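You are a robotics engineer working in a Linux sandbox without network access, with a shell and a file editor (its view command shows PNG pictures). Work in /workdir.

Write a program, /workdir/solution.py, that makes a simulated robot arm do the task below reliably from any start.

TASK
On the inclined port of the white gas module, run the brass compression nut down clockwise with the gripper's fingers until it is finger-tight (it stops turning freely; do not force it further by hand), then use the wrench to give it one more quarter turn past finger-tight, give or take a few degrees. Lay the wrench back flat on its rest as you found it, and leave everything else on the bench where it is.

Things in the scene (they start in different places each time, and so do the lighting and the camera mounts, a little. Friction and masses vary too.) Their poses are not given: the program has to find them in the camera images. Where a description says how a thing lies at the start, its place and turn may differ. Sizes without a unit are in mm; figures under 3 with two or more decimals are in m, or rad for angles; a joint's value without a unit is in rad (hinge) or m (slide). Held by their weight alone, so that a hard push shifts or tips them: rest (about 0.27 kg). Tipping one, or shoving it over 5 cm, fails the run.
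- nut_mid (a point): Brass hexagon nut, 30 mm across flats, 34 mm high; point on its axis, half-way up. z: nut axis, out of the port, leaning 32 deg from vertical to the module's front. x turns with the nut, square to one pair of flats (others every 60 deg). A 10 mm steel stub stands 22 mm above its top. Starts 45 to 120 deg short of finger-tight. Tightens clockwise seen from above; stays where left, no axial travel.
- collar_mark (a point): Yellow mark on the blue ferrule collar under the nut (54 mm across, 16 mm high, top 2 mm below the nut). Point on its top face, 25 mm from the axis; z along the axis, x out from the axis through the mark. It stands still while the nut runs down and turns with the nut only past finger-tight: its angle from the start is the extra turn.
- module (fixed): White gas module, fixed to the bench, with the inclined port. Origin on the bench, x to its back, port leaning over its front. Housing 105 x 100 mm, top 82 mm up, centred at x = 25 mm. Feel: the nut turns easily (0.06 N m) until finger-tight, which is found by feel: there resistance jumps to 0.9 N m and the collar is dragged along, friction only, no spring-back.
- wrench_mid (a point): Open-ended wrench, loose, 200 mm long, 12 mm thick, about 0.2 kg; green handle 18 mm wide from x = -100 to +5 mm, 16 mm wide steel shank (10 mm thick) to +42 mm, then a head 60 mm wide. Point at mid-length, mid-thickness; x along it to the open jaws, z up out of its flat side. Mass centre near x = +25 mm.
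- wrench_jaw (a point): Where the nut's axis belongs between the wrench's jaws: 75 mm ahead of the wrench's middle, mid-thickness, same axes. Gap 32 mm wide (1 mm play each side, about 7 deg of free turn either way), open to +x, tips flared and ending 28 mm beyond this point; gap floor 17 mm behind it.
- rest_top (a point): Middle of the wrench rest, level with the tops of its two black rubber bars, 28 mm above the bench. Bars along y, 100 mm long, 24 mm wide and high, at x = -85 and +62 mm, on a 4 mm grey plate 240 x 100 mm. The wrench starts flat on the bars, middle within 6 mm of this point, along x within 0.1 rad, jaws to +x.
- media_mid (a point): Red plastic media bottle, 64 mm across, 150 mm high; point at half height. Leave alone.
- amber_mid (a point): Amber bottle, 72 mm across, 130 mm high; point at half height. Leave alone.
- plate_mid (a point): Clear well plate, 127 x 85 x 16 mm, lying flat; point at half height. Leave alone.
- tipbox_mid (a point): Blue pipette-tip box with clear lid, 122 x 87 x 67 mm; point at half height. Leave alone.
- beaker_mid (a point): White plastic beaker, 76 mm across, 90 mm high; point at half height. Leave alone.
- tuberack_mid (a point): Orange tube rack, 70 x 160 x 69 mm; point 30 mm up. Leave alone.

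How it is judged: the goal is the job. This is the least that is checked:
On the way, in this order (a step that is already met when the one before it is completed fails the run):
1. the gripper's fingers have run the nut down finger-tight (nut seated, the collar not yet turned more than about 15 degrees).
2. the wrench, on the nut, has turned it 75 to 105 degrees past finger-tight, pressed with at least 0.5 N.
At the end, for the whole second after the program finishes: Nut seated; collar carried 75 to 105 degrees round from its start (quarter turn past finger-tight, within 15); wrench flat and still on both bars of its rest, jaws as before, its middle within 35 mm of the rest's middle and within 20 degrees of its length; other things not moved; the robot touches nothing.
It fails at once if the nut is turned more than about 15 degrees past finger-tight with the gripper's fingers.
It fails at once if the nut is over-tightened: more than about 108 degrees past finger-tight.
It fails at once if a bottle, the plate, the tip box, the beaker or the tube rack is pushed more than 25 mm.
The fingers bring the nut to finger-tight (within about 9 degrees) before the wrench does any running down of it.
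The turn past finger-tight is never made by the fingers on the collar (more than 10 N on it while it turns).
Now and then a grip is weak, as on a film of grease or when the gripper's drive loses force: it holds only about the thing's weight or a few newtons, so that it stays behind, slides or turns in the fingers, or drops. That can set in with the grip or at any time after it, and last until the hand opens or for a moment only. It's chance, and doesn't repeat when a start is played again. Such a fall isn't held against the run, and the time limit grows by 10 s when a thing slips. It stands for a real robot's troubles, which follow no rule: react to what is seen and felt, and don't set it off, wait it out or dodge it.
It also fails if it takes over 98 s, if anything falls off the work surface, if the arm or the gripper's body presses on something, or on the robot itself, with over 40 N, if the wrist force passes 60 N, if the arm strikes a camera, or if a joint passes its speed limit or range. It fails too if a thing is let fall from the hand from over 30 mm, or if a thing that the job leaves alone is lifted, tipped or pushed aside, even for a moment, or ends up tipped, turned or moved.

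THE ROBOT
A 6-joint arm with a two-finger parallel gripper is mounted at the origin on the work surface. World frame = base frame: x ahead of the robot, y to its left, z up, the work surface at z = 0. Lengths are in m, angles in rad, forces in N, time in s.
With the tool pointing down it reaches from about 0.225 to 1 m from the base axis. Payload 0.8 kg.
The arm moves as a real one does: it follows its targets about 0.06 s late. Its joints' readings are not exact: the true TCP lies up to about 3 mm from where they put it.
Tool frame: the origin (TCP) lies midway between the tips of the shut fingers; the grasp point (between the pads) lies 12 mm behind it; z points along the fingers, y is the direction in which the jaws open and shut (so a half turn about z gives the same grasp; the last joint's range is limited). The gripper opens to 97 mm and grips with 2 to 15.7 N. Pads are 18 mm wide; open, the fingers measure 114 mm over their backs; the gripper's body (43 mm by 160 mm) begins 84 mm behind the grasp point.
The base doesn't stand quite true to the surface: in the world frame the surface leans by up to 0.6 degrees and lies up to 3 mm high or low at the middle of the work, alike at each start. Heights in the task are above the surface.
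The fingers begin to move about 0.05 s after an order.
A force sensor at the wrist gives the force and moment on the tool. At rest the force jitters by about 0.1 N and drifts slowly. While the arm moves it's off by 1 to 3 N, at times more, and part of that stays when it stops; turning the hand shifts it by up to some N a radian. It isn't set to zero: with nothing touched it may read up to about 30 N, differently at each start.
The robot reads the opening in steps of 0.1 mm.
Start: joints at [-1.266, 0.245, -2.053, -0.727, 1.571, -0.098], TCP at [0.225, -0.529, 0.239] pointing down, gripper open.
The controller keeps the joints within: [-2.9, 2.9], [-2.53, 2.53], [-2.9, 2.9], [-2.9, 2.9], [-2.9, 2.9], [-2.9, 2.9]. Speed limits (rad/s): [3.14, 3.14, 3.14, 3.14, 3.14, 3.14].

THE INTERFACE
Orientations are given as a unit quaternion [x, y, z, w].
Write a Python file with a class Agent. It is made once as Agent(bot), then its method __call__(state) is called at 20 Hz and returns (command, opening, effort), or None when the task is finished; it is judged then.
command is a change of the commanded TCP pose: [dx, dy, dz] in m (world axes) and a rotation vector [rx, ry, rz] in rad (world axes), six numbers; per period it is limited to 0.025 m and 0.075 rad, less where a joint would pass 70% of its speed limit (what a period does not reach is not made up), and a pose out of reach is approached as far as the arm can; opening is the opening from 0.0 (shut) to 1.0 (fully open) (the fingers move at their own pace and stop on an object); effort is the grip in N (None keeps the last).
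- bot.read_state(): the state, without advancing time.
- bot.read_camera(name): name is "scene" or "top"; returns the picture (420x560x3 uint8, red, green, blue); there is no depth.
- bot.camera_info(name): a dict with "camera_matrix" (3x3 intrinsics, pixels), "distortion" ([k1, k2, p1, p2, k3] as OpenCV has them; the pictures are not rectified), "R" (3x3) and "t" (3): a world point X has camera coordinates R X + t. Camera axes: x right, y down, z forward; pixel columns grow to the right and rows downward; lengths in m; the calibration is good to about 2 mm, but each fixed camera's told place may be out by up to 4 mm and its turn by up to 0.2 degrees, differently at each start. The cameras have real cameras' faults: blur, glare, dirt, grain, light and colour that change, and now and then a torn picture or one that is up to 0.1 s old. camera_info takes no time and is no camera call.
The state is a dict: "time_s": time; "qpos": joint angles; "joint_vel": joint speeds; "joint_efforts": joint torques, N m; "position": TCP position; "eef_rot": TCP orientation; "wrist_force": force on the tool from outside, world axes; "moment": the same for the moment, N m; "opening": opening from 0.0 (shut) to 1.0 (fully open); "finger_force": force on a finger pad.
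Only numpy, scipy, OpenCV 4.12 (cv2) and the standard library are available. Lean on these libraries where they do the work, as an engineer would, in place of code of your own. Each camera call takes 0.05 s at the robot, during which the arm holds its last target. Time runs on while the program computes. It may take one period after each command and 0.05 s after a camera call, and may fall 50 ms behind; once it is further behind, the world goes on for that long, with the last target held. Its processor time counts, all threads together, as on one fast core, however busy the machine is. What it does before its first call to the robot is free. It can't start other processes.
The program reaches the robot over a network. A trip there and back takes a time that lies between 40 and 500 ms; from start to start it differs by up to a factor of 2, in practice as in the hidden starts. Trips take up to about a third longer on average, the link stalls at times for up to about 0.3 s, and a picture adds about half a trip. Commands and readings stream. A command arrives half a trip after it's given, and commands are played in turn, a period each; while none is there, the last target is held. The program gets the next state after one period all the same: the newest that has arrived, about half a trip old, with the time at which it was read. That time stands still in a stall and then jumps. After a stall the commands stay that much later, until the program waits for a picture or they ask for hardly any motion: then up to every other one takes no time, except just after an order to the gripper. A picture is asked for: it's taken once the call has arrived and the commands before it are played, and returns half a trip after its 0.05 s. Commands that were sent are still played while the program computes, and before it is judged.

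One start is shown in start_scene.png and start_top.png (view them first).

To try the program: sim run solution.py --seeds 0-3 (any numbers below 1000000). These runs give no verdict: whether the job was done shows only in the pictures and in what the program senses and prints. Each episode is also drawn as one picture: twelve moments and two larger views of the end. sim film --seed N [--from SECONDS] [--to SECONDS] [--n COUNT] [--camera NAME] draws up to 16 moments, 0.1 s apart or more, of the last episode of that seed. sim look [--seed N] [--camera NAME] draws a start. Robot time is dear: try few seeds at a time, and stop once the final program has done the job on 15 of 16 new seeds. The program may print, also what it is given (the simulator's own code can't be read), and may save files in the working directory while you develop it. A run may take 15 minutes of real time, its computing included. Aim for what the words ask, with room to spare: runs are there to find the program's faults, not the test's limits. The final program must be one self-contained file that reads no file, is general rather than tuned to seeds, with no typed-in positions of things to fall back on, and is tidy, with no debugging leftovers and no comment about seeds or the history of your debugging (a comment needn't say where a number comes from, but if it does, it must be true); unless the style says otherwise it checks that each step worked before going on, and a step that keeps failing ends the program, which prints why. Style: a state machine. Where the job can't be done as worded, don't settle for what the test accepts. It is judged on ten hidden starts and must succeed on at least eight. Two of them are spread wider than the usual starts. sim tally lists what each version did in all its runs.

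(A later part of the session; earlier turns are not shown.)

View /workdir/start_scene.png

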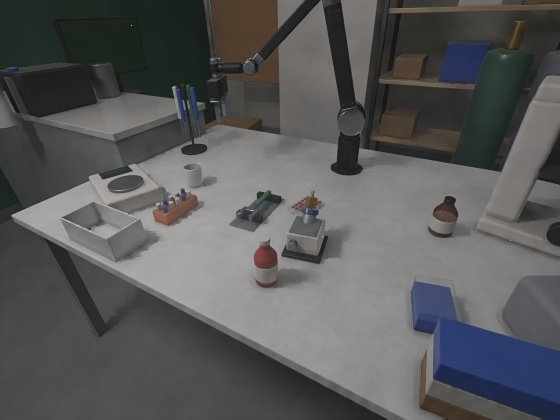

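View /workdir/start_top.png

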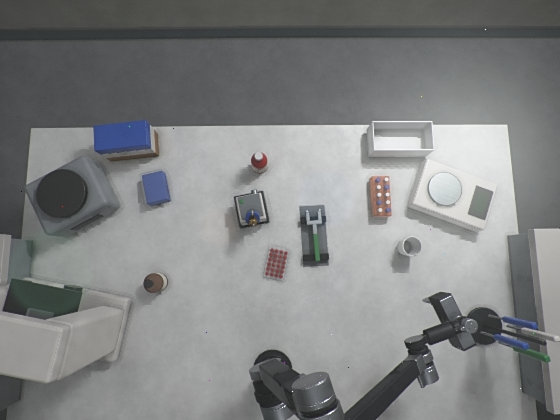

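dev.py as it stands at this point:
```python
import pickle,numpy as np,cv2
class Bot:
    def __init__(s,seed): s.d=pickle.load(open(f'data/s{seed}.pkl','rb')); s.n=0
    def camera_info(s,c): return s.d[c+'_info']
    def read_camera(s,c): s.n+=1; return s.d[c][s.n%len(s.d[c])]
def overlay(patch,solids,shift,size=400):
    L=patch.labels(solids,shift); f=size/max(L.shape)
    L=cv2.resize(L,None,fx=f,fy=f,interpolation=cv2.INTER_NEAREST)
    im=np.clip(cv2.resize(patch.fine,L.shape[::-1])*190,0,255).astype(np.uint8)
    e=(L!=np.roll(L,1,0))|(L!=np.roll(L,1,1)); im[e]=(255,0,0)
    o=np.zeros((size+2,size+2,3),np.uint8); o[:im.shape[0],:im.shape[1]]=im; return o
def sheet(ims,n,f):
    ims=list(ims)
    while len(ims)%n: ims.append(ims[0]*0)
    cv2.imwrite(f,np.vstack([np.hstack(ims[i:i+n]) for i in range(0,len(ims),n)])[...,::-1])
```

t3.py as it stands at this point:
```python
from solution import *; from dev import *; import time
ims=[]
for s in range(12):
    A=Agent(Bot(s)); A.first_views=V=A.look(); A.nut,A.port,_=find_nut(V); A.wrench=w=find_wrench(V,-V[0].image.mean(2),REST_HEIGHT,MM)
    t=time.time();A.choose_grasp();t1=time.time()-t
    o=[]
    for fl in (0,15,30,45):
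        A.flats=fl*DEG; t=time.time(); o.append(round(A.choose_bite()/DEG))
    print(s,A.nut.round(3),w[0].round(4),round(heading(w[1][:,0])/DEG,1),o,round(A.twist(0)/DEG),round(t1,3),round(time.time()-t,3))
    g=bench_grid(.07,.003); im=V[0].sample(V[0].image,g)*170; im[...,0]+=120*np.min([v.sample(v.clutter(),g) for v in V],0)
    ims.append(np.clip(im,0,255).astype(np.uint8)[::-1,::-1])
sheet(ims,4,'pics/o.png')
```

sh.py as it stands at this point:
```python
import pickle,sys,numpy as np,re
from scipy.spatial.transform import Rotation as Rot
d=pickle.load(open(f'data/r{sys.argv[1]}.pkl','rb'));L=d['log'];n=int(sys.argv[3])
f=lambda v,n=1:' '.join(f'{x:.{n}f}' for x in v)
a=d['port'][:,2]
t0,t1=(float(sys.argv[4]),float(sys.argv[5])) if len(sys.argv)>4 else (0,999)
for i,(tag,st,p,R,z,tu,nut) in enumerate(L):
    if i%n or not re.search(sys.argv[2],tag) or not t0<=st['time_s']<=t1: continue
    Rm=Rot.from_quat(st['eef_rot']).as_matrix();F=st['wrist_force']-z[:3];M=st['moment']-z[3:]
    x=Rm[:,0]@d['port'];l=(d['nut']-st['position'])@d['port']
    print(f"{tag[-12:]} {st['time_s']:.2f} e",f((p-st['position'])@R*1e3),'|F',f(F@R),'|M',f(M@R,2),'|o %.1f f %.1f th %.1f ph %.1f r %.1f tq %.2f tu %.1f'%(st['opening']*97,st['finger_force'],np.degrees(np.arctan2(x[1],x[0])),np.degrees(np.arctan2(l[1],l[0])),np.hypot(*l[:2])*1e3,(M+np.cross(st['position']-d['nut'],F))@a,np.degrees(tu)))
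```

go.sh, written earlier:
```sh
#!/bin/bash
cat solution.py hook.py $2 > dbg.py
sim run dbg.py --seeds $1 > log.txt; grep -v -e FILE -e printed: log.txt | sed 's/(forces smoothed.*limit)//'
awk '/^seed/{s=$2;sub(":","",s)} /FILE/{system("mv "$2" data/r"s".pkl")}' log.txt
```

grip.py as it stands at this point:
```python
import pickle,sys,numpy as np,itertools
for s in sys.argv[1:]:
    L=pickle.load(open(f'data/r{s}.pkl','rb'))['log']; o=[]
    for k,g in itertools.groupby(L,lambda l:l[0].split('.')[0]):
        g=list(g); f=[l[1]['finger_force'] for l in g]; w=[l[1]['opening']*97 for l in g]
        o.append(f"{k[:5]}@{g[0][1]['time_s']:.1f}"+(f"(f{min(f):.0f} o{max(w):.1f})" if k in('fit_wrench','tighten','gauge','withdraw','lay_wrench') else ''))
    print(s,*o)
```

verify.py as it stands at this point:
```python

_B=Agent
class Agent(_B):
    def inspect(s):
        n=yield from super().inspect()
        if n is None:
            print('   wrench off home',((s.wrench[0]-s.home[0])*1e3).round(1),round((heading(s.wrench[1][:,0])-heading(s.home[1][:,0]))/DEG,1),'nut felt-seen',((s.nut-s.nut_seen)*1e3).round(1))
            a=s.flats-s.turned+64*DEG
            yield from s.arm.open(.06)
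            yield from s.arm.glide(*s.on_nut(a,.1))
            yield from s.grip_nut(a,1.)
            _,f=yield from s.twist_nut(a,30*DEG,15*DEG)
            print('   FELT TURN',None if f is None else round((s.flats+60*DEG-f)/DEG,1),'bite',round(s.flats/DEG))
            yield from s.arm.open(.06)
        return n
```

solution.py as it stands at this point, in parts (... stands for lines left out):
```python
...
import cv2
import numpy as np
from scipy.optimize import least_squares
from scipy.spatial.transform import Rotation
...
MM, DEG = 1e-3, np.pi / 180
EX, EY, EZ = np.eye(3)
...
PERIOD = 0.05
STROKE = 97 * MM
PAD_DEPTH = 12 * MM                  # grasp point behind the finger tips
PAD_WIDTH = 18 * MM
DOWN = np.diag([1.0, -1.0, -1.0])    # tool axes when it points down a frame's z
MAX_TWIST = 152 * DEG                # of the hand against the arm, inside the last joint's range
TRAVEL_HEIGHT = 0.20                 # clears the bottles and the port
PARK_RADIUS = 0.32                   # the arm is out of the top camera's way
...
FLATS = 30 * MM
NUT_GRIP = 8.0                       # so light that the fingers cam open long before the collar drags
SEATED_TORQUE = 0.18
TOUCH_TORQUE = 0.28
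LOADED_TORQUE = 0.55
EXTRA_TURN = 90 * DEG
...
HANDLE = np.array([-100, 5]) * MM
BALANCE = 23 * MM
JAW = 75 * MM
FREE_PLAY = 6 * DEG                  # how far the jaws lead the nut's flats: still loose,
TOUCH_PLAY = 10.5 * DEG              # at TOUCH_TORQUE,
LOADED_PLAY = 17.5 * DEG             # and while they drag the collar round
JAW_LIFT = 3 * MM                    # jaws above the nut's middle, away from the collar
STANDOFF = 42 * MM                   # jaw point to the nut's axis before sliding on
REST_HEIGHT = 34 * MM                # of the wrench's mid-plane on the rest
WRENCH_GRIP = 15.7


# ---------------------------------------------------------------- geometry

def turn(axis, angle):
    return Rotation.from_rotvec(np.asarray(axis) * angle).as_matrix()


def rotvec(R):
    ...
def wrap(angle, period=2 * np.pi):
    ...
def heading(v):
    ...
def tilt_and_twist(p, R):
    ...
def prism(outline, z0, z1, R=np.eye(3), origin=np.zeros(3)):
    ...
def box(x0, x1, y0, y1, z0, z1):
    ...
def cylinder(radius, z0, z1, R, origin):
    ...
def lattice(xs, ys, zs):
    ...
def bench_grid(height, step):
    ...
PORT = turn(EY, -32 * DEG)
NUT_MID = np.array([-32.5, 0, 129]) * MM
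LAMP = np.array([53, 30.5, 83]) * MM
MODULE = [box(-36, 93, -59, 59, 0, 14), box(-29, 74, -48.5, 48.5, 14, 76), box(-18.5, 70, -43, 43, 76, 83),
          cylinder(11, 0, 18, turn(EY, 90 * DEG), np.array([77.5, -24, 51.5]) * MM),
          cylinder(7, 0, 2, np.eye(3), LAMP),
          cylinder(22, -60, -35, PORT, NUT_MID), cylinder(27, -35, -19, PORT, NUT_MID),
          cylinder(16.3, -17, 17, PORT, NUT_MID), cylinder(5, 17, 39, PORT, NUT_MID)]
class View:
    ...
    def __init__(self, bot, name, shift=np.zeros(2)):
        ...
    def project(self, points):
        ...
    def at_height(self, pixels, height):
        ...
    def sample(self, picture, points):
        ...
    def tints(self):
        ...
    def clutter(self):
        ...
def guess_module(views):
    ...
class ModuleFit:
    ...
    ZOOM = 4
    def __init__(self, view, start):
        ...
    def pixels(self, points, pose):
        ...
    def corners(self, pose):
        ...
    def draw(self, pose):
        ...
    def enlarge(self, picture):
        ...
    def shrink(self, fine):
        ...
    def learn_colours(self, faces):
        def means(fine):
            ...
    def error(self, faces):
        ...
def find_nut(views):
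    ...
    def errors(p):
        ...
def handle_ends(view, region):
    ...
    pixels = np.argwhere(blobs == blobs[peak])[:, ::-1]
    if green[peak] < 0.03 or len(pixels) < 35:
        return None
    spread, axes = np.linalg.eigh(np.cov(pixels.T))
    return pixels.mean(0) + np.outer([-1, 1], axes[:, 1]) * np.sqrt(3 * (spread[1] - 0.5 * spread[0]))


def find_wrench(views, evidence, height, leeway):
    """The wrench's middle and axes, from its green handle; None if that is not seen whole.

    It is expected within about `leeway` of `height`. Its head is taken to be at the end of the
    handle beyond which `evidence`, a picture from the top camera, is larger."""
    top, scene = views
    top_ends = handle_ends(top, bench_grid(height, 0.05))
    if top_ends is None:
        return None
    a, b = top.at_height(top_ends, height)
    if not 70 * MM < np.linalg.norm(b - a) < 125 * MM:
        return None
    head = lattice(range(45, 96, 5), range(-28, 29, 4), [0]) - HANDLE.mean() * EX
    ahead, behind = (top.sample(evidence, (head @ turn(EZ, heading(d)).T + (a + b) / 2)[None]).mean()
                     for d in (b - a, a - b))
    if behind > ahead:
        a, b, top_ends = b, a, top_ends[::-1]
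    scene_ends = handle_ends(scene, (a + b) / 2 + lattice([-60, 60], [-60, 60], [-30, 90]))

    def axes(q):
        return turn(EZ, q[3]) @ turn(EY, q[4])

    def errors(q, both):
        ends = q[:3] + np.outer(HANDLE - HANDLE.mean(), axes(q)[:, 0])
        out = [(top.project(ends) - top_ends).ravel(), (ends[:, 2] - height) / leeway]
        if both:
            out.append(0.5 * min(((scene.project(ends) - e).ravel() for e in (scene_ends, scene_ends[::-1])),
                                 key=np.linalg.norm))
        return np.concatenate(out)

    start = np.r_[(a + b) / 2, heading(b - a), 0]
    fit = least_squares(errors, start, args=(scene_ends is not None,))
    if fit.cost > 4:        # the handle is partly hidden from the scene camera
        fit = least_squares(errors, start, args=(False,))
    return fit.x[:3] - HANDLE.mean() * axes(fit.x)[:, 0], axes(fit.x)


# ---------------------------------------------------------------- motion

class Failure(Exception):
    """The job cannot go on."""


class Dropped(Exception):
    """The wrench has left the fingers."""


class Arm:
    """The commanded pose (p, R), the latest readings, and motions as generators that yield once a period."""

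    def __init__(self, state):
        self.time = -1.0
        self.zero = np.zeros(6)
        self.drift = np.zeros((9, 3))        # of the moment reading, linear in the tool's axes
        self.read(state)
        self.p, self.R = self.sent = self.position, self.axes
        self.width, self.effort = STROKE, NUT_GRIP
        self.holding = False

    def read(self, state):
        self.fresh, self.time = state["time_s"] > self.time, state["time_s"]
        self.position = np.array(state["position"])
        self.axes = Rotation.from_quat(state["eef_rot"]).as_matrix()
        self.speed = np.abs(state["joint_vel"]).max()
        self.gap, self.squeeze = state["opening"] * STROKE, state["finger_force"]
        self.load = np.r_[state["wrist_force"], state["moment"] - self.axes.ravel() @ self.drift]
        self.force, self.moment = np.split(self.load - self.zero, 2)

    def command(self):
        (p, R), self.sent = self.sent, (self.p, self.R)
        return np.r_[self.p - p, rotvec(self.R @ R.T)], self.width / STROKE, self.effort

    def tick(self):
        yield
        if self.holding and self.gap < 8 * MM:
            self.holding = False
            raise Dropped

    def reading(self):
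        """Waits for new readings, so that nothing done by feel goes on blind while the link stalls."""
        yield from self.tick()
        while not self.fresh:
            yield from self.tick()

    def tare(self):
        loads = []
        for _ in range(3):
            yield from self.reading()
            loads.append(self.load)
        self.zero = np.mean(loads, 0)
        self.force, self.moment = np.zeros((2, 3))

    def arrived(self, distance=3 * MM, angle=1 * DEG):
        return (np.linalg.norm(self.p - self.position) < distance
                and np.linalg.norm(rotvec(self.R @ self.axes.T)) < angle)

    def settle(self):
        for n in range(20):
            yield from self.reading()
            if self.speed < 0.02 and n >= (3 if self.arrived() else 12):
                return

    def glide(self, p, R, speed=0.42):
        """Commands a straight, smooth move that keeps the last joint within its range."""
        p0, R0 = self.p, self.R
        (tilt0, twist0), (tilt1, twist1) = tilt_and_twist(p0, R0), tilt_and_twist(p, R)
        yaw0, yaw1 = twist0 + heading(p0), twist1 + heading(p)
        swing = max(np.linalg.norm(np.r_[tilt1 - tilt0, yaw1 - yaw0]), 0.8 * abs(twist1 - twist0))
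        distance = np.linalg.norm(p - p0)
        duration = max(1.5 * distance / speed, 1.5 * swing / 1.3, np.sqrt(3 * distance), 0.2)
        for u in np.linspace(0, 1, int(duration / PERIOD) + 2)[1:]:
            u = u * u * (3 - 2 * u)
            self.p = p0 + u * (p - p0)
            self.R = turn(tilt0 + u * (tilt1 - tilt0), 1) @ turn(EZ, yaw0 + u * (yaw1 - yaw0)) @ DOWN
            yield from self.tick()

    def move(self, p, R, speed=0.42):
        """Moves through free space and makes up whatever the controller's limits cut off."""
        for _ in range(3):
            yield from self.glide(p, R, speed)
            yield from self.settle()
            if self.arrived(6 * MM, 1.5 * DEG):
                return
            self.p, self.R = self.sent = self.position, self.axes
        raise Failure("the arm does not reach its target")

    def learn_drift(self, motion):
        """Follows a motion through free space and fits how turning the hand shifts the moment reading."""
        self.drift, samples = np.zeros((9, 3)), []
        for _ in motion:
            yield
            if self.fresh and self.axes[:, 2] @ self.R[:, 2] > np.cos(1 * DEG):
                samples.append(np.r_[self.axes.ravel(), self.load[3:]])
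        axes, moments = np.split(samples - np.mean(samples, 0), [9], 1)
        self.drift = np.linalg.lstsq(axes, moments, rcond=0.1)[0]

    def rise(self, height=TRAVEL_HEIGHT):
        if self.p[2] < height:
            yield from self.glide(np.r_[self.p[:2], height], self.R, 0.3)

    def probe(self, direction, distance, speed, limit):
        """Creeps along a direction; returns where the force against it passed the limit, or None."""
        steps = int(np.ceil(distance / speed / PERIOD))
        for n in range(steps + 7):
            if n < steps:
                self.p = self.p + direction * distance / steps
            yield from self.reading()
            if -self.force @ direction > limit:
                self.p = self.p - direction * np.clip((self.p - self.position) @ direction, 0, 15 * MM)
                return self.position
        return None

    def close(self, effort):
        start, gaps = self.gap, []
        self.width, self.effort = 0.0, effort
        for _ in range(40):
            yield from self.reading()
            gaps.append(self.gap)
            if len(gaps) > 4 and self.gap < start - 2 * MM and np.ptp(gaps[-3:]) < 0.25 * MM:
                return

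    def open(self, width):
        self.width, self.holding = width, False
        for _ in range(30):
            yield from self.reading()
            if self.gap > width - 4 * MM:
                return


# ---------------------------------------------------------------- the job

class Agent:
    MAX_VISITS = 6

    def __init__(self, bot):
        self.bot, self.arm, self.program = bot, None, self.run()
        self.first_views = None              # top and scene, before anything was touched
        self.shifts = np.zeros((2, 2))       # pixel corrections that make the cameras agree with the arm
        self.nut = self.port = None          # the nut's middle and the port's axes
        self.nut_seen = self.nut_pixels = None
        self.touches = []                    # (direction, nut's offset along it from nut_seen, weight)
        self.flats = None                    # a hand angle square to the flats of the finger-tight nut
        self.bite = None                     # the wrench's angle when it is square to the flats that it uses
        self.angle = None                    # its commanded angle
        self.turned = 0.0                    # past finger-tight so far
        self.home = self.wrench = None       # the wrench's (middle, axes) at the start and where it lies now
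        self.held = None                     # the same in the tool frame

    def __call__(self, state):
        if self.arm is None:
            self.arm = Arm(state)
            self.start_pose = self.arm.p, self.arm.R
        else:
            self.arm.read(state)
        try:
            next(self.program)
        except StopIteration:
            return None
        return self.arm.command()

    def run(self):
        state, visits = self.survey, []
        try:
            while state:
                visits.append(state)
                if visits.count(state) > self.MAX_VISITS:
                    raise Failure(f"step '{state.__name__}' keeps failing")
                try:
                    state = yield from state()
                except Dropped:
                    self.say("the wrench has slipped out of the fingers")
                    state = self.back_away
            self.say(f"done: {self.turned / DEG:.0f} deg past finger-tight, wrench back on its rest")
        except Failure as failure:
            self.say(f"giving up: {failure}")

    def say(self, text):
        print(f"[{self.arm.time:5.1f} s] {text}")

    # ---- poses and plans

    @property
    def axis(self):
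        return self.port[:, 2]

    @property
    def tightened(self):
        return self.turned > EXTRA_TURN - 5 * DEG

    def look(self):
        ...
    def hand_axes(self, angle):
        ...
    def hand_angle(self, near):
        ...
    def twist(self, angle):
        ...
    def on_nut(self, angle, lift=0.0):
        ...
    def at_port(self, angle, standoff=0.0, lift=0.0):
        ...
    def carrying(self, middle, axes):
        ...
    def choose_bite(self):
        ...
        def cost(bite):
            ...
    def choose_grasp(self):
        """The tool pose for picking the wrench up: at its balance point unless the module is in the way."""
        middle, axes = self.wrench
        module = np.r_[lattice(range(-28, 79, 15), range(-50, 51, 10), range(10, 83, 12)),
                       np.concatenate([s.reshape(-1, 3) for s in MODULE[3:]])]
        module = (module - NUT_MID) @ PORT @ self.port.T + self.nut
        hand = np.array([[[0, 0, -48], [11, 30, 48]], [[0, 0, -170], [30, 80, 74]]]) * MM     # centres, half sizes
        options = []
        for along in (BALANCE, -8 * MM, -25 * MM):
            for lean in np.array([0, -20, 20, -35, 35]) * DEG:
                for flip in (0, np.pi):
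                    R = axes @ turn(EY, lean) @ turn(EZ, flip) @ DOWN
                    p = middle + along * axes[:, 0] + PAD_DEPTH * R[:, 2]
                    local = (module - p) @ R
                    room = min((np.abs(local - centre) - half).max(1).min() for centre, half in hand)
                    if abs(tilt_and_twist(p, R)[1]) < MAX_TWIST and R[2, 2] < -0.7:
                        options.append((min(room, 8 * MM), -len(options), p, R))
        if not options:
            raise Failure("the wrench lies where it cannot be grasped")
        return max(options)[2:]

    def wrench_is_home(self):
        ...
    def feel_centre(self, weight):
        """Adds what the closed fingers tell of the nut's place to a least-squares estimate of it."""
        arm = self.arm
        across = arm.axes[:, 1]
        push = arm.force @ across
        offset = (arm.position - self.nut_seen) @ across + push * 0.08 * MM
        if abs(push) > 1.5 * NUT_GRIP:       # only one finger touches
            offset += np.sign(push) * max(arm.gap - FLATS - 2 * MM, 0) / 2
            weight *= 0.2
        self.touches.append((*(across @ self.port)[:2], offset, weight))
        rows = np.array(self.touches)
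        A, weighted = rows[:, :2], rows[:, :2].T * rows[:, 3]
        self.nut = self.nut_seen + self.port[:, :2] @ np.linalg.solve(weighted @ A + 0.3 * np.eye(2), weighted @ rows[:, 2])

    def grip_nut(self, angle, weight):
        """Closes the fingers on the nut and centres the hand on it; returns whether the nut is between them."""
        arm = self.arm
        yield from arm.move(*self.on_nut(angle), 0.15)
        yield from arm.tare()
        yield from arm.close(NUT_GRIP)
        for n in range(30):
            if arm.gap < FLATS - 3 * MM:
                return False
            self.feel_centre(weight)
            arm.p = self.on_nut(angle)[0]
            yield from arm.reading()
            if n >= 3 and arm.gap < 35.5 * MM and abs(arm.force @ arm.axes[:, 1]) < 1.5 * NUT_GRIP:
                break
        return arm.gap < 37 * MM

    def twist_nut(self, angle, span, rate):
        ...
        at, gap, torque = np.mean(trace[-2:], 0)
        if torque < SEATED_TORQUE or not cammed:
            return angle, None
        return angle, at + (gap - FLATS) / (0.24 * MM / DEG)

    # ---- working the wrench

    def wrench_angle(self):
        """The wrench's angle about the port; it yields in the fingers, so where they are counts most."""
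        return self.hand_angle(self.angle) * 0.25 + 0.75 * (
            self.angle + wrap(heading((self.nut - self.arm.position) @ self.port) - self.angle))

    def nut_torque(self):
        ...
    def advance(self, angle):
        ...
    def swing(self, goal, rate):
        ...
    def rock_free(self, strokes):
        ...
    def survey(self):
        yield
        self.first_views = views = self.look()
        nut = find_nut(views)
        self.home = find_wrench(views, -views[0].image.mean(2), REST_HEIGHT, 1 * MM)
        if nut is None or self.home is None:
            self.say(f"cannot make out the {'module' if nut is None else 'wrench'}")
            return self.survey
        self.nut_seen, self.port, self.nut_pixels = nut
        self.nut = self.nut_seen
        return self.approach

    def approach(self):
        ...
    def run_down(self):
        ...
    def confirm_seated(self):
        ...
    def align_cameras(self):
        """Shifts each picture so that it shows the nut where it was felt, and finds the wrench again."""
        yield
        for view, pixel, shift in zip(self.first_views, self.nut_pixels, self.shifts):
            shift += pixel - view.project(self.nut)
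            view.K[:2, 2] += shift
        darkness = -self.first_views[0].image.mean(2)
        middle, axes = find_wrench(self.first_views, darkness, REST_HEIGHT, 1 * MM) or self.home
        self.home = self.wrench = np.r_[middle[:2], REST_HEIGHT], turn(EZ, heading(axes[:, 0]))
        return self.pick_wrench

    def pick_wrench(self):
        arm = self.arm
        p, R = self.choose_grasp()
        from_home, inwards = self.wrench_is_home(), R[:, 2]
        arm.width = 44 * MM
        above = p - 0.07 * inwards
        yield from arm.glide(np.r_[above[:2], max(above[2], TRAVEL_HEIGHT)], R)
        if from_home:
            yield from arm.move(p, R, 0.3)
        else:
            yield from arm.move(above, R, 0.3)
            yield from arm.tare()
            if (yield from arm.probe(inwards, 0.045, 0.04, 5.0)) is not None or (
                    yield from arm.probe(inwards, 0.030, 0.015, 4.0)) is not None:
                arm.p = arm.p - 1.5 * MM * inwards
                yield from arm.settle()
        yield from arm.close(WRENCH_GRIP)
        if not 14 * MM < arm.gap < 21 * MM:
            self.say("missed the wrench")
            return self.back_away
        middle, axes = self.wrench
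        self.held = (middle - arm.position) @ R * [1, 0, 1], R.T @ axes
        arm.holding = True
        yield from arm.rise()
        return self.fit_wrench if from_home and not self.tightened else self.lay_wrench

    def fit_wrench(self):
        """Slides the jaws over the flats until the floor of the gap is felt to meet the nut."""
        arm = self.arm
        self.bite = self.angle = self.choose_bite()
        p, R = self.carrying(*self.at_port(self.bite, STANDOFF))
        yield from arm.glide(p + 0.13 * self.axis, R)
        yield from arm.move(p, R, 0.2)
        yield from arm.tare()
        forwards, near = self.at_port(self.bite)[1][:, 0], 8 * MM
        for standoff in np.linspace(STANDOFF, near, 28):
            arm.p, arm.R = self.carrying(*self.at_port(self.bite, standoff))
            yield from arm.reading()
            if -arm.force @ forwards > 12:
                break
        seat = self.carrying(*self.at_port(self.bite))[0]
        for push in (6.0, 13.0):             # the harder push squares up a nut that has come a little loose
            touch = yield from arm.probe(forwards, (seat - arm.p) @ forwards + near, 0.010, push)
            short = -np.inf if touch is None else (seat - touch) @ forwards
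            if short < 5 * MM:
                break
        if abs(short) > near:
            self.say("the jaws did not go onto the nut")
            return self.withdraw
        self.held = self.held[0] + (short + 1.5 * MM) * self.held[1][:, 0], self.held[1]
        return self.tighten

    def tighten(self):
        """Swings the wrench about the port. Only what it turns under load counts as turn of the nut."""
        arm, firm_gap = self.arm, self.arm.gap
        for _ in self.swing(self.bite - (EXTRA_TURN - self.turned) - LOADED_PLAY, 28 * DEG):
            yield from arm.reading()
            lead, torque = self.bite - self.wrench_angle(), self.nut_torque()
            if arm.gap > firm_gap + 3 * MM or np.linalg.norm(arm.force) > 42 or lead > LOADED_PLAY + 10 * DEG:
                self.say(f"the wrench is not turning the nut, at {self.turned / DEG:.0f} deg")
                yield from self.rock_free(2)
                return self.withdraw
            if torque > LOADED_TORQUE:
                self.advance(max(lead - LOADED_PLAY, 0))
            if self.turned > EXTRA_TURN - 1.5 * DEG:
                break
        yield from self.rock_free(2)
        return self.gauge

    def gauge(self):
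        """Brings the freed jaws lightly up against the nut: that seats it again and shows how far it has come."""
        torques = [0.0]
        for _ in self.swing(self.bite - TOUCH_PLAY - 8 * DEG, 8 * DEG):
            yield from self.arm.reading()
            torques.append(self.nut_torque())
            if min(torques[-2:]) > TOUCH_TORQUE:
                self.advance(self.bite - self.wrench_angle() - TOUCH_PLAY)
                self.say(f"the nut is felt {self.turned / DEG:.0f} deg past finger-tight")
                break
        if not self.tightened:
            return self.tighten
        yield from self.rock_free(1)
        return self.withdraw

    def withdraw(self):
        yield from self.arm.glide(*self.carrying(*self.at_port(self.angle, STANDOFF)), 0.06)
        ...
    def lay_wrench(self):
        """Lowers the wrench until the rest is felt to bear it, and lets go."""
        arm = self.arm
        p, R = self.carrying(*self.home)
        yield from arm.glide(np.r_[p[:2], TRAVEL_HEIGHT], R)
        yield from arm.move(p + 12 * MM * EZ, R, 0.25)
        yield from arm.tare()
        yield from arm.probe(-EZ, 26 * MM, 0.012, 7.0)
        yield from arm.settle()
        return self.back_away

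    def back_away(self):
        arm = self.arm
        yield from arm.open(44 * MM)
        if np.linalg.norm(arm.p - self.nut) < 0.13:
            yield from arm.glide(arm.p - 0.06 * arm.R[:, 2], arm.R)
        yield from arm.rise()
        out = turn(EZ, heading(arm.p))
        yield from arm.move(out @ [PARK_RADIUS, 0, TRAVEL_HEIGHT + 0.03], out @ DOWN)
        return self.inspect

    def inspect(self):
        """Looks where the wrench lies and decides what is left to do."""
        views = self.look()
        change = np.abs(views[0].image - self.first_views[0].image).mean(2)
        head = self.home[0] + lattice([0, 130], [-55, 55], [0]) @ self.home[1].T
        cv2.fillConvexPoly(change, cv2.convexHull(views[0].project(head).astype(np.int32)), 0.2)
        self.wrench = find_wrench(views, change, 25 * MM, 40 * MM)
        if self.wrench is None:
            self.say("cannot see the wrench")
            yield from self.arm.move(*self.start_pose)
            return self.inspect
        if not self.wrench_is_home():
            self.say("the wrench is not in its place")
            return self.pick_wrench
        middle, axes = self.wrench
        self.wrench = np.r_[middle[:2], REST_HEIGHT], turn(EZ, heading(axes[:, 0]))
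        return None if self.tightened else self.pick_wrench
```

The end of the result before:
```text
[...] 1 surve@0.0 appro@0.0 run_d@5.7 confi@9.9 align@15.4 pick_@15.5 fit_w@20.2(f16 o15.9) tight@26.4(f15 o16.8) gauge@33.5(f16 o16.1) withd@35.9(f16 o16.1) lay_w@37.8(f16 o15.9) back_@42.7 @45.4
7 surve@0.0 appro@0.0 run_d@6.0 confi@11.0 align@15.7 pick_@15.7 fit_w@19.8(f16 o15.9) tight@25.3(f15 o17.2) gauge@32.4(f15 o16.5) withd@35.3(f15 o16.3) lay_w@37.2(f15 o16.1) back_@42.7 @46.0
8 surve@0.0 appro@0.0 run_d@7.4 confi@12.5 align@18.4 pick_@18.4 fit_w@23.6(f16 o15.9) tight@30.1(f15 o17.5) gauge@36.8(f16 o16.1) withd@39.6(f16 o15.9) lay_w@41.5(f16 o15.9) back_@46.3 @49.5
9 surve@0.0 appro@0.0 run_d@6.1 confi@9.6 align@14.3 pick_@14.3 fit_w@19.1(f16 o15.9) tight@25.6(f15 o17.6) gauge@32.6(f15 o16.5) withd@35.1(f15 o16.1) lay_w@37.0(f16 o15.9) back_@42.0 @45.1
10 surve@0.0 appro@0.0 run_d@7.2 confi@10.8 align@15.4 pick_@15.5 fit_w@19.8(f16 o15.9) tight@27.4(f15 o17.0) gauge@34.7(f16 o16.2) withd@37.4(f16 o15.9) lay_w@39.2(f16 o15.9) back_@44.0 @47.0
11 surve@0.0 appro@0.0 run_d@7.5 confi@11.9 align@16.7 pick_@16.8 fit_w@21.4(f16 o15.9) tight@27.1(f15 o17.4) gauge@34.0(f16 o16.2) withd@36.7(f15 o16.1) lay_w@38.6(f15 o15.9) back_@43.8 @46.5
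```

```bash
cd /workdir; python3 - <<'E'
import pickle,numpy as np
for s in (1,8,9,10):
    L=pickle.load(open(f'data/r{s}.pkl','rb'))['log']; v=np.array([l[1]['joint_vel'] for l in L]); i,j=np.unravel_index(np.abs(v).argmax(),v.shape)
    print(s,L[i][0],j,v[i-6:i+4,j].round(2),[l[1]['time_s'] for l in L[i-6:i+4]],np.degrees(np.abs([l[1]['qpos'] for l in L]).max(0)).round())
s=open('solution.py').read()
def sub(a,b,new):
    global s
    i=s.index(a);j=s.index(b,i) if b else len(s); s=s[:i]+new+s[j:]
def rep(a,b):
    global s
    assert s.count(a)==1,a; s=s.replace(a,b)
sub("def find_wrench","    top, scene = views",'''def find_wrench(views, rate, height, leeway):
    """The wrench's middle and axes, from its green handle; None if that is not seen whole.

    It is expected within about `leeway` of `height`. The handle allows two poses, end for end:
    the one for which rate(middle, axes) is larger is taken."""
''')
sub("    head = lattice(range(45","        a, b, top_ends",'''    ahead, behind = (rate((a + b) / 2 - HANDLE.mean() * R[:, 0], R)
                     for R in (turn(EZ, heading(b - a)), turn(EZ, heading(a - b))))
    if behind > ahead:
''')
rep('''

# ---------------------------------------------------------------- motion''','''

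def find_resting_wrench(views):
    """The wrench's pose on its rest; its head is at the end where the rest's dark plate carries on."""
    top, grey = views[0], views[0].image.mean(2)

    def plate_contrast(middle, axes):
        inner, outer = (top.sample(grey, (lattice(range(30, 111, 5), [-y, y], [-30]) @ axes.T + middle)[None])
                        for y in (36, 68))
        return np.median(outer - inner)

    found = find_wrench(views, plate_contrast, REST_HEIGHT, 1 * MM)
    return found and resting(*found)


def resting(middle, axes):
    return np.r_[middle[:2], REST_HEIGHT], turn(EZ, heading(axes[:, 0]))


# ---------------------------------------------------------------- motion''')
rep("find_wrench(views, -views[0].image.mean(2), REST_HEIGHT, 1 * MM)","find_resting_wrench(views)")
sub("        darkness = ","        return self.pick_wrench","        self.home = self.wrench = find_resting_wrench(self.first_views) or self.home\n")
sub("    @property\n    def tightened","    def look","")
rep('''# past finger-tight so far
''','''# past finger-tight so far
        self.tightened = False               # the quarter turn has been made and checked
        self.slipped = False                 # the wrench may have shifted in the present grip
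''')
sub("                for flip in","        if not options",'''                R = axes @ turn(EY, lean) @ DOWN
                p = middle + along * axes[:, 0] + PAD_DEPTH * R[:, 2]
                local = (module - p) @ R
                room = min((np.abs(local - centre) - half).max(1).min() for centre, half in hand)
                if abs(tilt_and_twist(p, R)[1]) < MAX_TWIST + 8 * DEG and R[2, 2] < -0.6:
                    options.append((min(room, 6 * MM), -len(options), p, R))
''')
sub("    def pick_wrench","    def fit_wrench",'''    def pick_wrench(self):
        p, R = self.choose_grasp()
        self.arm.width = WRENCH_OPENING
        yield from self.arm.glide(np.r_[p[:2], TRAVEL_HEIGHT], R)
        yield from self.arm.move(p, R, 0.3)
        if not (yield from self.grip_wrench()):
            return self.inspect
        yield from self.arm.rise()
        return self.fit_wrench

''')
rep('''    def wrench_angle(self):''','''    def grip_wrench(self):
        """Closes the fingers on the wrench where it lies; returns whether they have it."""
        arm, (middle, axes) = self.arm, self.wrench
        yield from arm.close(WRENCH_GRIP)
        self.held = (middle - arm.position) @ arm.R * [1, 0, 1], arm.R.T @ axes
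        self.firm_gap, self.slipped = arm.gap, False
        arm.holding = 14 * MM < arm.gap < 21 * MM
        if not arm.holding:
            self.say("missed the wrench")
        return arm.holding

    def grip_is_firm(self):
        return self.arm.gap < self.firm_gap + 3.5 * MM and self.arm.squeeze > WRENCH_GRIP / 2

    def let_go(self):
        arm = self.arm
        yield from arm.open(WRENCH_OPENING)
        if np.linalg.norm(arm.p - self.nut) < 0.11:
            yield from arm.glide(arm.p - 0.06 * arm.R[:, 2], arm.R)
        yield from arm.rise()

    def wrench_angle(self):''')
rep('''# the same in the tool frame
''','''# the same in the tool frame
        self.firm_gap = None                 # the fingers' opening when they took it
''')
rep("arm, firm_gap = self.arm, self.arm.gap","arm = self.arm")
rep("arm.gap > firm_gap + 3 * MM or","not self.grip_is_firm() or")
rep('''                yield from self.rock_free(2)
''','''                self.slipped = True
                yield from self.rock_free(2)
''')
rep('''        if abs(short) > near:
            self.say("the jaws did not go onto the nut")
''','''        if abs(short) > near or not self.grip_is_firm():
            self.say("the jaws did not go firmly onto the nut")
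            self.slipped = True
''')
rep('''                self.say(f"the nut is felt''','''                self.tightened = self.turned > EXTRA_TURN - 5 * DEG
                self.say(f"the nut is felt''')
rep('''                break
        if not self.tightened:
            return self.tighten
''','''                if not self.tightened:
                    return self.tighten
                break
        else:
            self.say("the wrench does not bear on the nut")
            self.slipped = True
''')
rep('''        yield from arm.move(p + 12 * MM * EZ, R, 0.25)
        yield from arm.tare()
''','''        if self.slipped or arm.gap > self.firm_gap + 1 * MM or not self.grip_is_firm():
            yield from arm.move(p + 120 * MM * EZ, R, 0.25)       # it may hang askew: let the rest lever it level
            yield from arm.tare()
            yield from arm.probe(-EZ, 108 * MM, 0.05, 15.0)
        else:
            yield from arm.move(p + 12 * MM * EZ, R, 0.25)
            yield from arm.tare()
''')
sub("        return self.back_away\n\n    def back_away",None,'''        return self.inspect

    def inspect(self):
        """Lets go, draws the arm out of the picture and checks that the wrench lies as it was found."""
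        yield from self.let_go()
        out = turn(EZ, heading(self.arm.p))
        yield from self.arm.move(out @ [PARK_RADIUS, 0, TRAVEL_HEIGHT + 0.03], out @ DOWN)
        self.wrench = find_wrench(self.look(), lambda _, axes: axes[:, 0] @ self.home[1][:, 0], REST_HEIGHT, 30 * MM)
        return self.resume if self.wrench and self.wrench_is_home() else self.search

    def resume(self):
        """With the wrench on its rest: finished, or another go."""
        yield
        if self.tightened:
            return None
        if self.arm.time > LAST_RETRY:
            raise Failure(f"no time for another go; the nut is about {self.turned / DEG:.0f} deg past finger-tight")
        self.wrench = resting(*self.wrench)
        return self.pick_wrench

    def search(self):
        """Finds a stray wrench from the start pose, where it is all that differs from the first picture."""
        yield from self.let_go()
        yield from self.arm.move(*self.start_pose)
        views = self.look()
        top, (home_middle, home_axes) = views[0], self.home
        change = np.abs(top.image - self.first_views[0].image).mean(2)
        vacated = top.project(lattice([-105, 108], [-34, 34], [0]) @ home_axes.T + home_middle)
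        cv2.fillConvexPoly(change, cv2.convexHull(vacated.astype(np.int32)), 0)

        def head_shows(middle, axes):
            head = lattice(range(10, 96, 5), range(-24, 25, 4), [0]) @ axes.T + middle
            still_on_rest = np.linalg.norm(middle - home_middle) < 45 * MM and axes[:, 0] @ home_axes[:, 0] > 0.8
            return top.sample(change, head[None]).mean() + still_on_rest

        self.wrench = find_wrench(views, head_shows, 25 * MM, 60 * MM)
        if self.wrench is None:
            self.say("cannot see the wrench")
            return self.search
        return self.resume if self.wrench_is_home() else self.retrieve

    def retrieve(self):
        """Feels its way down to a stray wrench and takes it. If it hangs on the nut, work goes on from there."""
        arm, (middle, axes) = self.arm, self.wrench
        hanging = np.linalg.norm(middle + JAW * axes[:, 0] - self.nut) < 30 * MM
        self.say(f"the wrench {'hangs on the nut' if hanging else 'is not in its place'}")
        if hanging:
            self.wrench = middle, Rotation.align_vectors([axes[:, 0], self.axis], [EX, EZ], [1e3, 1])[0].as_matrix()
        p, R = self.choose_grasp()
        inwards = R[:, 2]
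        arm.width = WRENCH_OPENING
        yield from arm.glide(p + inwards * (TRAVEL_HEIGHT - p[2]) / inwards[2], R)
        yield from arm.move(p - 40 * MM * inwards, R, 0.2)
        yield from arm.tare()
        if (yield from arm.probe(inwards, 42 * MM, 0.02, 4.0)) is not None:
            arm.p = arm.p - 2 * MM * inwards
        yield from arm.settle()
        if not (yield from self.grip_wrench()):
            return self.search
        if hanging:
            yield from self.rock_free(2)
            return self.gauge
        yield from arm.glide(arm.p - 0.08 * inwards, R, 0.2)
        yield from arm.rise()
        self.slipped = True
        return self.lay_wrench
''')
rep("state = self.back_away","state = self.search")
rep("WRENCH_GRIP = 15.7\n","WRENCH_GRIP = 15.7\nWRENCH_OPENING = 44 * MM\n")
rep("\n# Nut\n","LAST_RETRY = 80.0                    # s; a later go with the wrench could not be finished\n\n# Nut\n")
open('solution.py','w').write(s)
s=open('verify.py').read().replace("def inspect","def resume").replace("super().inspect","super().resume");open('verify.py','w').write(s)
for name,cond,act in (('f_drop',"tag.startswith('fit_wrench') and s.mem.setdefault('t',s.arm.time)+.8<s.arm.time<s.mem['t']+1.2","(out[0],.3,out[2])"),
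  ('f_weak',"tag.startswith(('tighten','withdraw','lay')) and s.turned>.6 and not s.mem.get('o')","(out[0],out[1],2.0)"),
  ('f_nut',"tag.startswith('tighten') and s.turned>.6 and s.arm.time<s.mem.setdefault('t',s.arm.time)+1.5","(out[0],.35,out[2])")):
    open(name+'.py','w').write(f'''
_B=Agent
class Agent(_B):
    def fault(s,tag,out):
        if s.turned>.6 and out[1]>0: s.mem['o']=1
        if tag.startswith('retrieve') and s.mem.get('w') is not s.wrench:
            s.mem['w']=s.wrench; print('   wrench',s.wrench[0].round(3),s.wrench[1][:,0].round(2),'nut',s.nut.round(3))
        if {cond}: return {act}
        return out
''')
E
cat > t3.py <<'E'
from solution import *; from dev import *
for s in range(12):
    A=Agent(Bot(s)); w=find_resting_wrench(A.look()); print(s,w[0].round(3),round(heading(w[1][:,0])/DEG,1),end='; ')
E
python3 t3.py; echo; ./go.sh 7 f_drop.py; ./go.sh 2 f_weak.py; ./go.sh 10 f_nut.py
```

```text
1 tighten.rock_free.glide 3 [-1.96 -1.45 -0.25  0.7   1.63  2.1   2.23  2.14  1.79  1.12] [32.475, 32.5167, 32.575, 32.625, 32.675, 32.725, 32.7667, 32.825, 32.875, 32.925] [ 73.  43. 161. 131. 117. 135.]
8 tighten.rock_free.settle 3 [ 1.13  0.38 -0.16 -1.09 -1.68 -1.93 -1.97 -1.66 -1.11 -0.44] [36.2583, 36.3083, 36.35, 36.4, 36.4583, 36.5083, 36.5417, 36.6083, 36.6583, 36.7083] [ 73.  45. 154. 127. 101. 101.]
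9 tighten.rock_free.glide 3 [-0.02 -0.01  0.01  0.75  1.55  1.83  2.16  2.06  1.69  1.07] [30.825, 30.8667, 30.9, 30.9667, 31.0167, 31.0417, 31.125, 31.1583, 31.2083, 31.2583] [ 73.  43. 149. 109. 118. 100.]
10 tighten.rock_free.glide 3 [-0.06 -0.03  0.03  0.66  1.19  1.61  1.84  1.54  1.27  0.88] [32.95, 33.0, 33.0417, 33.1, 33.1417, 33.1917, 33.25, 33.3, 33.3417, 33.3833] [ 73.  44. 150. 113.  97.  89.]
0 [ 0.601 -0.08   0.034] 12.0; 1 [0.548 0.312 0.034] -5.1; 2 [ 0.574 -0.186  0.034] -15.5; 3 [0.577 0.173 0.034] -12.2; 4 [ 0.539 -0.113  0.034] -11.3; 5 [0.534 0.326 0.034] -17.1; 6 [ 0.569 -0.142  0.034] -11.3; 7 [0.657 0.119 0.034] 8.2; 8 [ 0.629 -0.212  0.034] -7.3; 9 [0.575 0.248 0.034] 8.6; 10 [ 0.591 -0.26   0.034] 12.5; 11 [ 0.451 -0.262  0.034] -10.5; 
seed 7: ran (75.09 s, 0.05 s of it while the program computed)
  peaks : {'wrist_N': 38.79, 'joint_speed': 0.5}
    [ 14.7 s] the nut is finger-tight
    [ 21.4 s] the wrench has slipped out of the fingers
    [ 23.8 s] the wrench is not in its place
       wrench [ 0.456 -0.103  0.015] [ 1.   -0.08  0.05] nut [ 0.512 -0.261  0.132]
    [ 60.4 s] the nut is felt 91 deg past finger-tight
    [ 73.7 s] done: 91 deg past finger-tight, wrench back on its rest
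seed 7 drawn, picture: /workdir/pics/film_28_7.png
1 run
seed 2: ran (83.83 s, 0.13 s of it while the program computed)
  peaks : {'wrist_N': 21.32, 'joint_speed': 0.6}
    [ 13.5 s] the nut is finger-tight
    [ 26.1 s] the wrench is not turning the nut, at 37 deg
    [ 29.3 s] the wrench has slipped out of the fingers
    [ 33.5 s] the wrench is not in its place
       wrench [0.466 0.16  0.065] [ 0.23 -0.74  0.63] nut [0.492 0.079 0.129]
    [ 69.8 s] the nut is felt 92 deg past finger-tight
    [ 82.5 s] done: 92 deg past finger-tight, wrench back on its rest
seed 2 drawn, picture: /workdir/pics/film_29_2.png
1 run
seed 10: ran (89.09 s, 0.12 s of it while the program computed)
  peaks : {'wrist_N': 18.2, 'joint_speed': 0.54}
    [ 14.6 s] the nut is finger-tight
    [ 24.2 s] the jaws did not go firmly onto the nut
    [ 47.9 s] the wrench is not turning the nut, at 39 deg
    [ 49.8 s] the wrench has slipped out of the fingers
    [ 54.3 s] the wrench hangs on the nut
       wrench [0.572 0.155 0.074] [0.29 0.65 0.7 ] nut [0.598 0.214 0.13 ]
    [ 68.1 s] the nut is felt 41 deg past finger-tight
    [ 75.3 s] the nut is felt 90 deg past finger-tight
    [ 87.7 s] done: 90 deg past finger-tight, wrench back on its rest
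seed 10 drawn, picture: /workdir/pics/film_30_10.png
1 run
```

```bash
cd /workdir; python3 sh.py 10 'fit_wrench|withdraw' 3 22 24.6; python3 - <<'E'
import pickle,numpy as np,itertools
from scipy.spatial.transform import Rotation as Rot
from scipy.optimize import least_squares
L=pickle.load(open(f'data/r1.pkl','rb'))['log']
for k,g in itertools.groupby(L,lambda l:l[0].split('.')[0]):
    g=list(g); print(k,np.degrees(min(l[1]['qpos'][2] for l in g)).round(),end='; ')
L7=pickle.load(open(f'data/r7.pkl','rb'))['log']; F=np.array([l[1]['wrist_force']-L7[0][1]['wrist_force'] for l in L7]); i=np.linalg.norm(F,axis=1).argmax(); print('\n',L7[i][0],L7[i][1]['time_s'],F[i],L7[i][1]['position'])
for s in range(12):
    d=pickle.load(open(f'data/r{s}.pkl','rb')); L+=d['log'][::10]
    print(s,'held',(d['held'][0]*1e3).round(1),'lay z',round(min(l[1]['position'][2] for l in d['log'] if l[0].startswith('lay'))*1e3,1))
P=np.array([l[1]['position'] for l in L]);Z=np.array([Rot.from_quat(l[1]['eef_rot']).as_matrix()[:,2] for l in L]);q=np.array([l[1]['qpos'] for l in L])
W=P-.22*Z;r=np.hypot(W[:,0],W[:,1])
for lo in np.arange(.16,.40,.02):
    m=(r>lo)&(r<lo+.02)
    if m.any(): print(round(lo,2),np.degrees([q[m,2].min(),q[m,2].max()]).round(),W[m,2].mean().round(2))
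E
sim tally | tail -8; sim film --seed 7 --from 20.5 --to 39 --n 12 --camera top
```

```text
h.move.glide 22.04 e -0.8 4.2 39.4 |F -0.0 -1.5 1.2 |M 0.22 0.01 -0.02 |o 15.9 f 15.6 th 102.3 ph 99.4 r 93.6 tq -0.12 tu 0.0
h.move.glide 22.19 e -1.2 4.4 40.5 |F 0.1 -0.8 2.0 |M 0.19 0.01 -0.02 |o 15.9 f 15.6 th 102.3 ph 99.2 r 93.3 tq -0.06 tu 0.0
h.move.glide 22.32 e -1.3 4.7 37.5 |F -0.2 -0.5 1.2 |M 0.18 0.01 -0.01 |o 15.9 f 15.6 th 102.3 ph 99.1 r 93.2 tq -0.03 tu 0.0
h.move.glide 22.48 e -1.3 5.0 22.0 |F -0.2 -1.0 2.7 |M 0.19 0.02 -0.01 |o 15.9 f 15.6 th 102.3 ph 98.9 r 93.1 tq -0.08 tu 0.0
.move.settle 22.63 e -1.3 5.0 4.7 |F -0.2 -1.6 2.5 |M 0.21 0.02 -0.03 |o 15.9 f 15.6 th 102.3 ph 98.9 r 93.1 tq -0.12 tu 0.0
.move.settle 22.78 e -0.6 2.3 -0.2 |F -0.3 -1.2 1.6 |M 0.15 0.00 -0.01 |o 15.9 f 15.6 th 102.1 ph 100.5 r 93.8 tq -0.10 tu 0.0
_wrench.tare 22.93 e 0.0 1.4 -0.3 |F 0.0 -1.7 1.3 |M 0.18 -0.00 -0.01 |o 15.9 f 15.6 th 102.1 ph 101.1 r 94.3 tq -0.15 tu 0.0
fit_wrench 23.09 e 2.9 0.8 -0.4 |F -0.2 0.3 0.2 |M 0.01 0.00 -0.00 |o 15.9 f 15.6 th 102.0 ph 101.5 r 94.7 tq 0.03 tu 0.0
fit_wrench 23.23 e 6.7 0.3 -0.4 |F -0.1 -0.0 0.2 |M 0.03 -0.00 -0.01 |o 15.9 f 15.6 th 102.0 ph 101.8 r 94.7 tq 0.01 tu 0.0
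fit_wrench 23.38 e 9.0 -1.4 -0.0 |F -0.1 0.1 -0.2 |M -0.00 -0.00 0.00 |o 15.9 f 15.6 th 101.8 ph 102.8 r 93.2 tq 0.01 tu 0.0
fit_wrench 23.52 e 8.3 -1.5 0.6 |F 0.1 -0.1 0.2 |M 0.02 0.02 -0.01 |o 15.9 f 15.6 th 101.8 ph 102.9 r 88.8 tq -0.00 tu 0.0
fit_wrench 23.69 e 6.5 -1.7 1.5 |F 0.6 0.5 0.5 |M 0.04 0.01 -0.02 |o 15.9 f 15.6 th 101.9 ph 103.1 r 83.2 tq 0.06 tu 0.0
fit_wrench 23.84 e 6.9 -2.2 2.1 |F -3.8 -0.0 0.5 |M 0.03 -0.61 -0.05 |o 15.9 f 15.6 th 101.9 ph 103.5 r 79.8 tq 0.04 tu 0.0
fit_wrench 23.99 e 9.9 -2.6 1.8 |F -10.7 1.2 -1.7 |M -0.15 -1.71 -0.10 |o 15.9 f 15.7 th 101.8 ph 103.8 r 79.1 tq 0.17 tu 0.0
wrench.probe 24.13 e 0.5 -3.3 1.5 |F -15.7 1.7 -1.6 |M -0.22 -2.58 -0.14 |o 15.9 f 15.7 th 101.7 ph 104.4 r 78.4 tq 0.23 tu 0.0
thdraw.glide 24.29 e -4.5 -3.9 1.3 |F -17.1 2.4 -1.5 |M -0.34 -2.90 -0.14 |o 15.9 f 15.7 th 101.6 ph 104.8 r 77.9 tq 0.26 tu 0.0
thdraw.glide 24.43 e -11.3 -4.2 0.2 |F -2.9 0.0 -1.1 |M 0.08 -0.49 -0.08 |o 15.9 f 15.6 th 101.9 ph 105.0 r 78.9 tq 0.07 tu 0.0
thdraw.glide 24.58 e -11.3 -1.7 -0.3 |F 0.3 0.1 0.5 |M 0.03 0.03 -0.00 |o 15.9 f 15.6 th 102.2 ph 103.2 r 83.0 tq 0.02 tu 0.0
survey -118.0; approach -153.0; run_down -151.0; confirm_seated -152.0; align_cameras -152.0; pick_wrench -152.0; fit_wrench -148.0; tighten -156.0; gauge -156.0; withdraw -161.0; lay_wrench -160.0; back_away -148.0;  -148.0; 
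 retrieve.settle 30.4833 [-21.87594169   8.03298759  35.48969706] [ 0.47994366 -0.10539809  0.00491785]
0 held [-17.1  -0.  -11.8] lay z 24.5
1 held [-19.7   0.  -12.6] lay z 21.7
2 held [-21.7   0.  -12.6] lay z 21.2
3 held [-22.    0.  -12.4] lay z 21.6
4 held [-20.5  -0.  -12.5] lay z 23.1
5 held [-20.3  -0.  -12.6] lay z 21.8
6 held [-20.1  -0.  -12.5] lay z 21.5
7 held [-19.5  -0.  -11.9] lay z 21.9
8 held [-19.5   0.  -13. ] lay z 21.9
9 held [-21.   -0.  -12.6] lay z 21.8
10 held [  7.6  -0.  -16.6] lay z 21.5
11 held [-21.6  -0.  -12.2] lay z 21.1
0.28 [-161. -156.] 0.39
0.3 [-161. -148.] 0.43
0.32 [-160. -147.] 0.33
0.34 [-157. -145.] 0.33
0.36 [-154. -142.] 0.35
0.38 [-152. -141.] 0.32
version 4, dbg.py: 1 runs, on seeds 2; peak wrist force 20 N, highest fall 0 mm, largest shift of a thing to be left alone 0 mm
version 5, dbg.py: 4 runs, on seeds 3-6; peak wrist force 27 N, highest fall 0 mm, largest shift of a thing to be left alone 0 mm
version 6, dbg.py: 2 runs, on seeds 4-5; peak wrist force 21 N, highest fall 0 mm, largest shift of a thing to be left alone 0 mm
version 7, dbg.py: 7 runs, on seeds 0-1,7-11; peak wrist force 23 N, highest fall 0 mm, largest shift of a thing to be left alone 0 mm
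version 8, dbg.py: 1 runs, on seeds 7; peak wrist force 39 N, highest fall 150 mm, largest shift of a thing to be left alone 0 mm
version 9, dbg.py: 1 runs, on seeds 2; peak wrist force 21 N, highest fall 3 mm, largest shift of a thing to be left alone 0 mm
version 10, dbg.py: 1 runs, on seeds 10; peak wrist force 18 N, highest fall 3 mm, largest shift of a thing to be left alone 0 mm
The program as it stands hasn't run.
picture: /workdir/pics/part_0_7.png
```

View /workdir/pics/part_0_7.png

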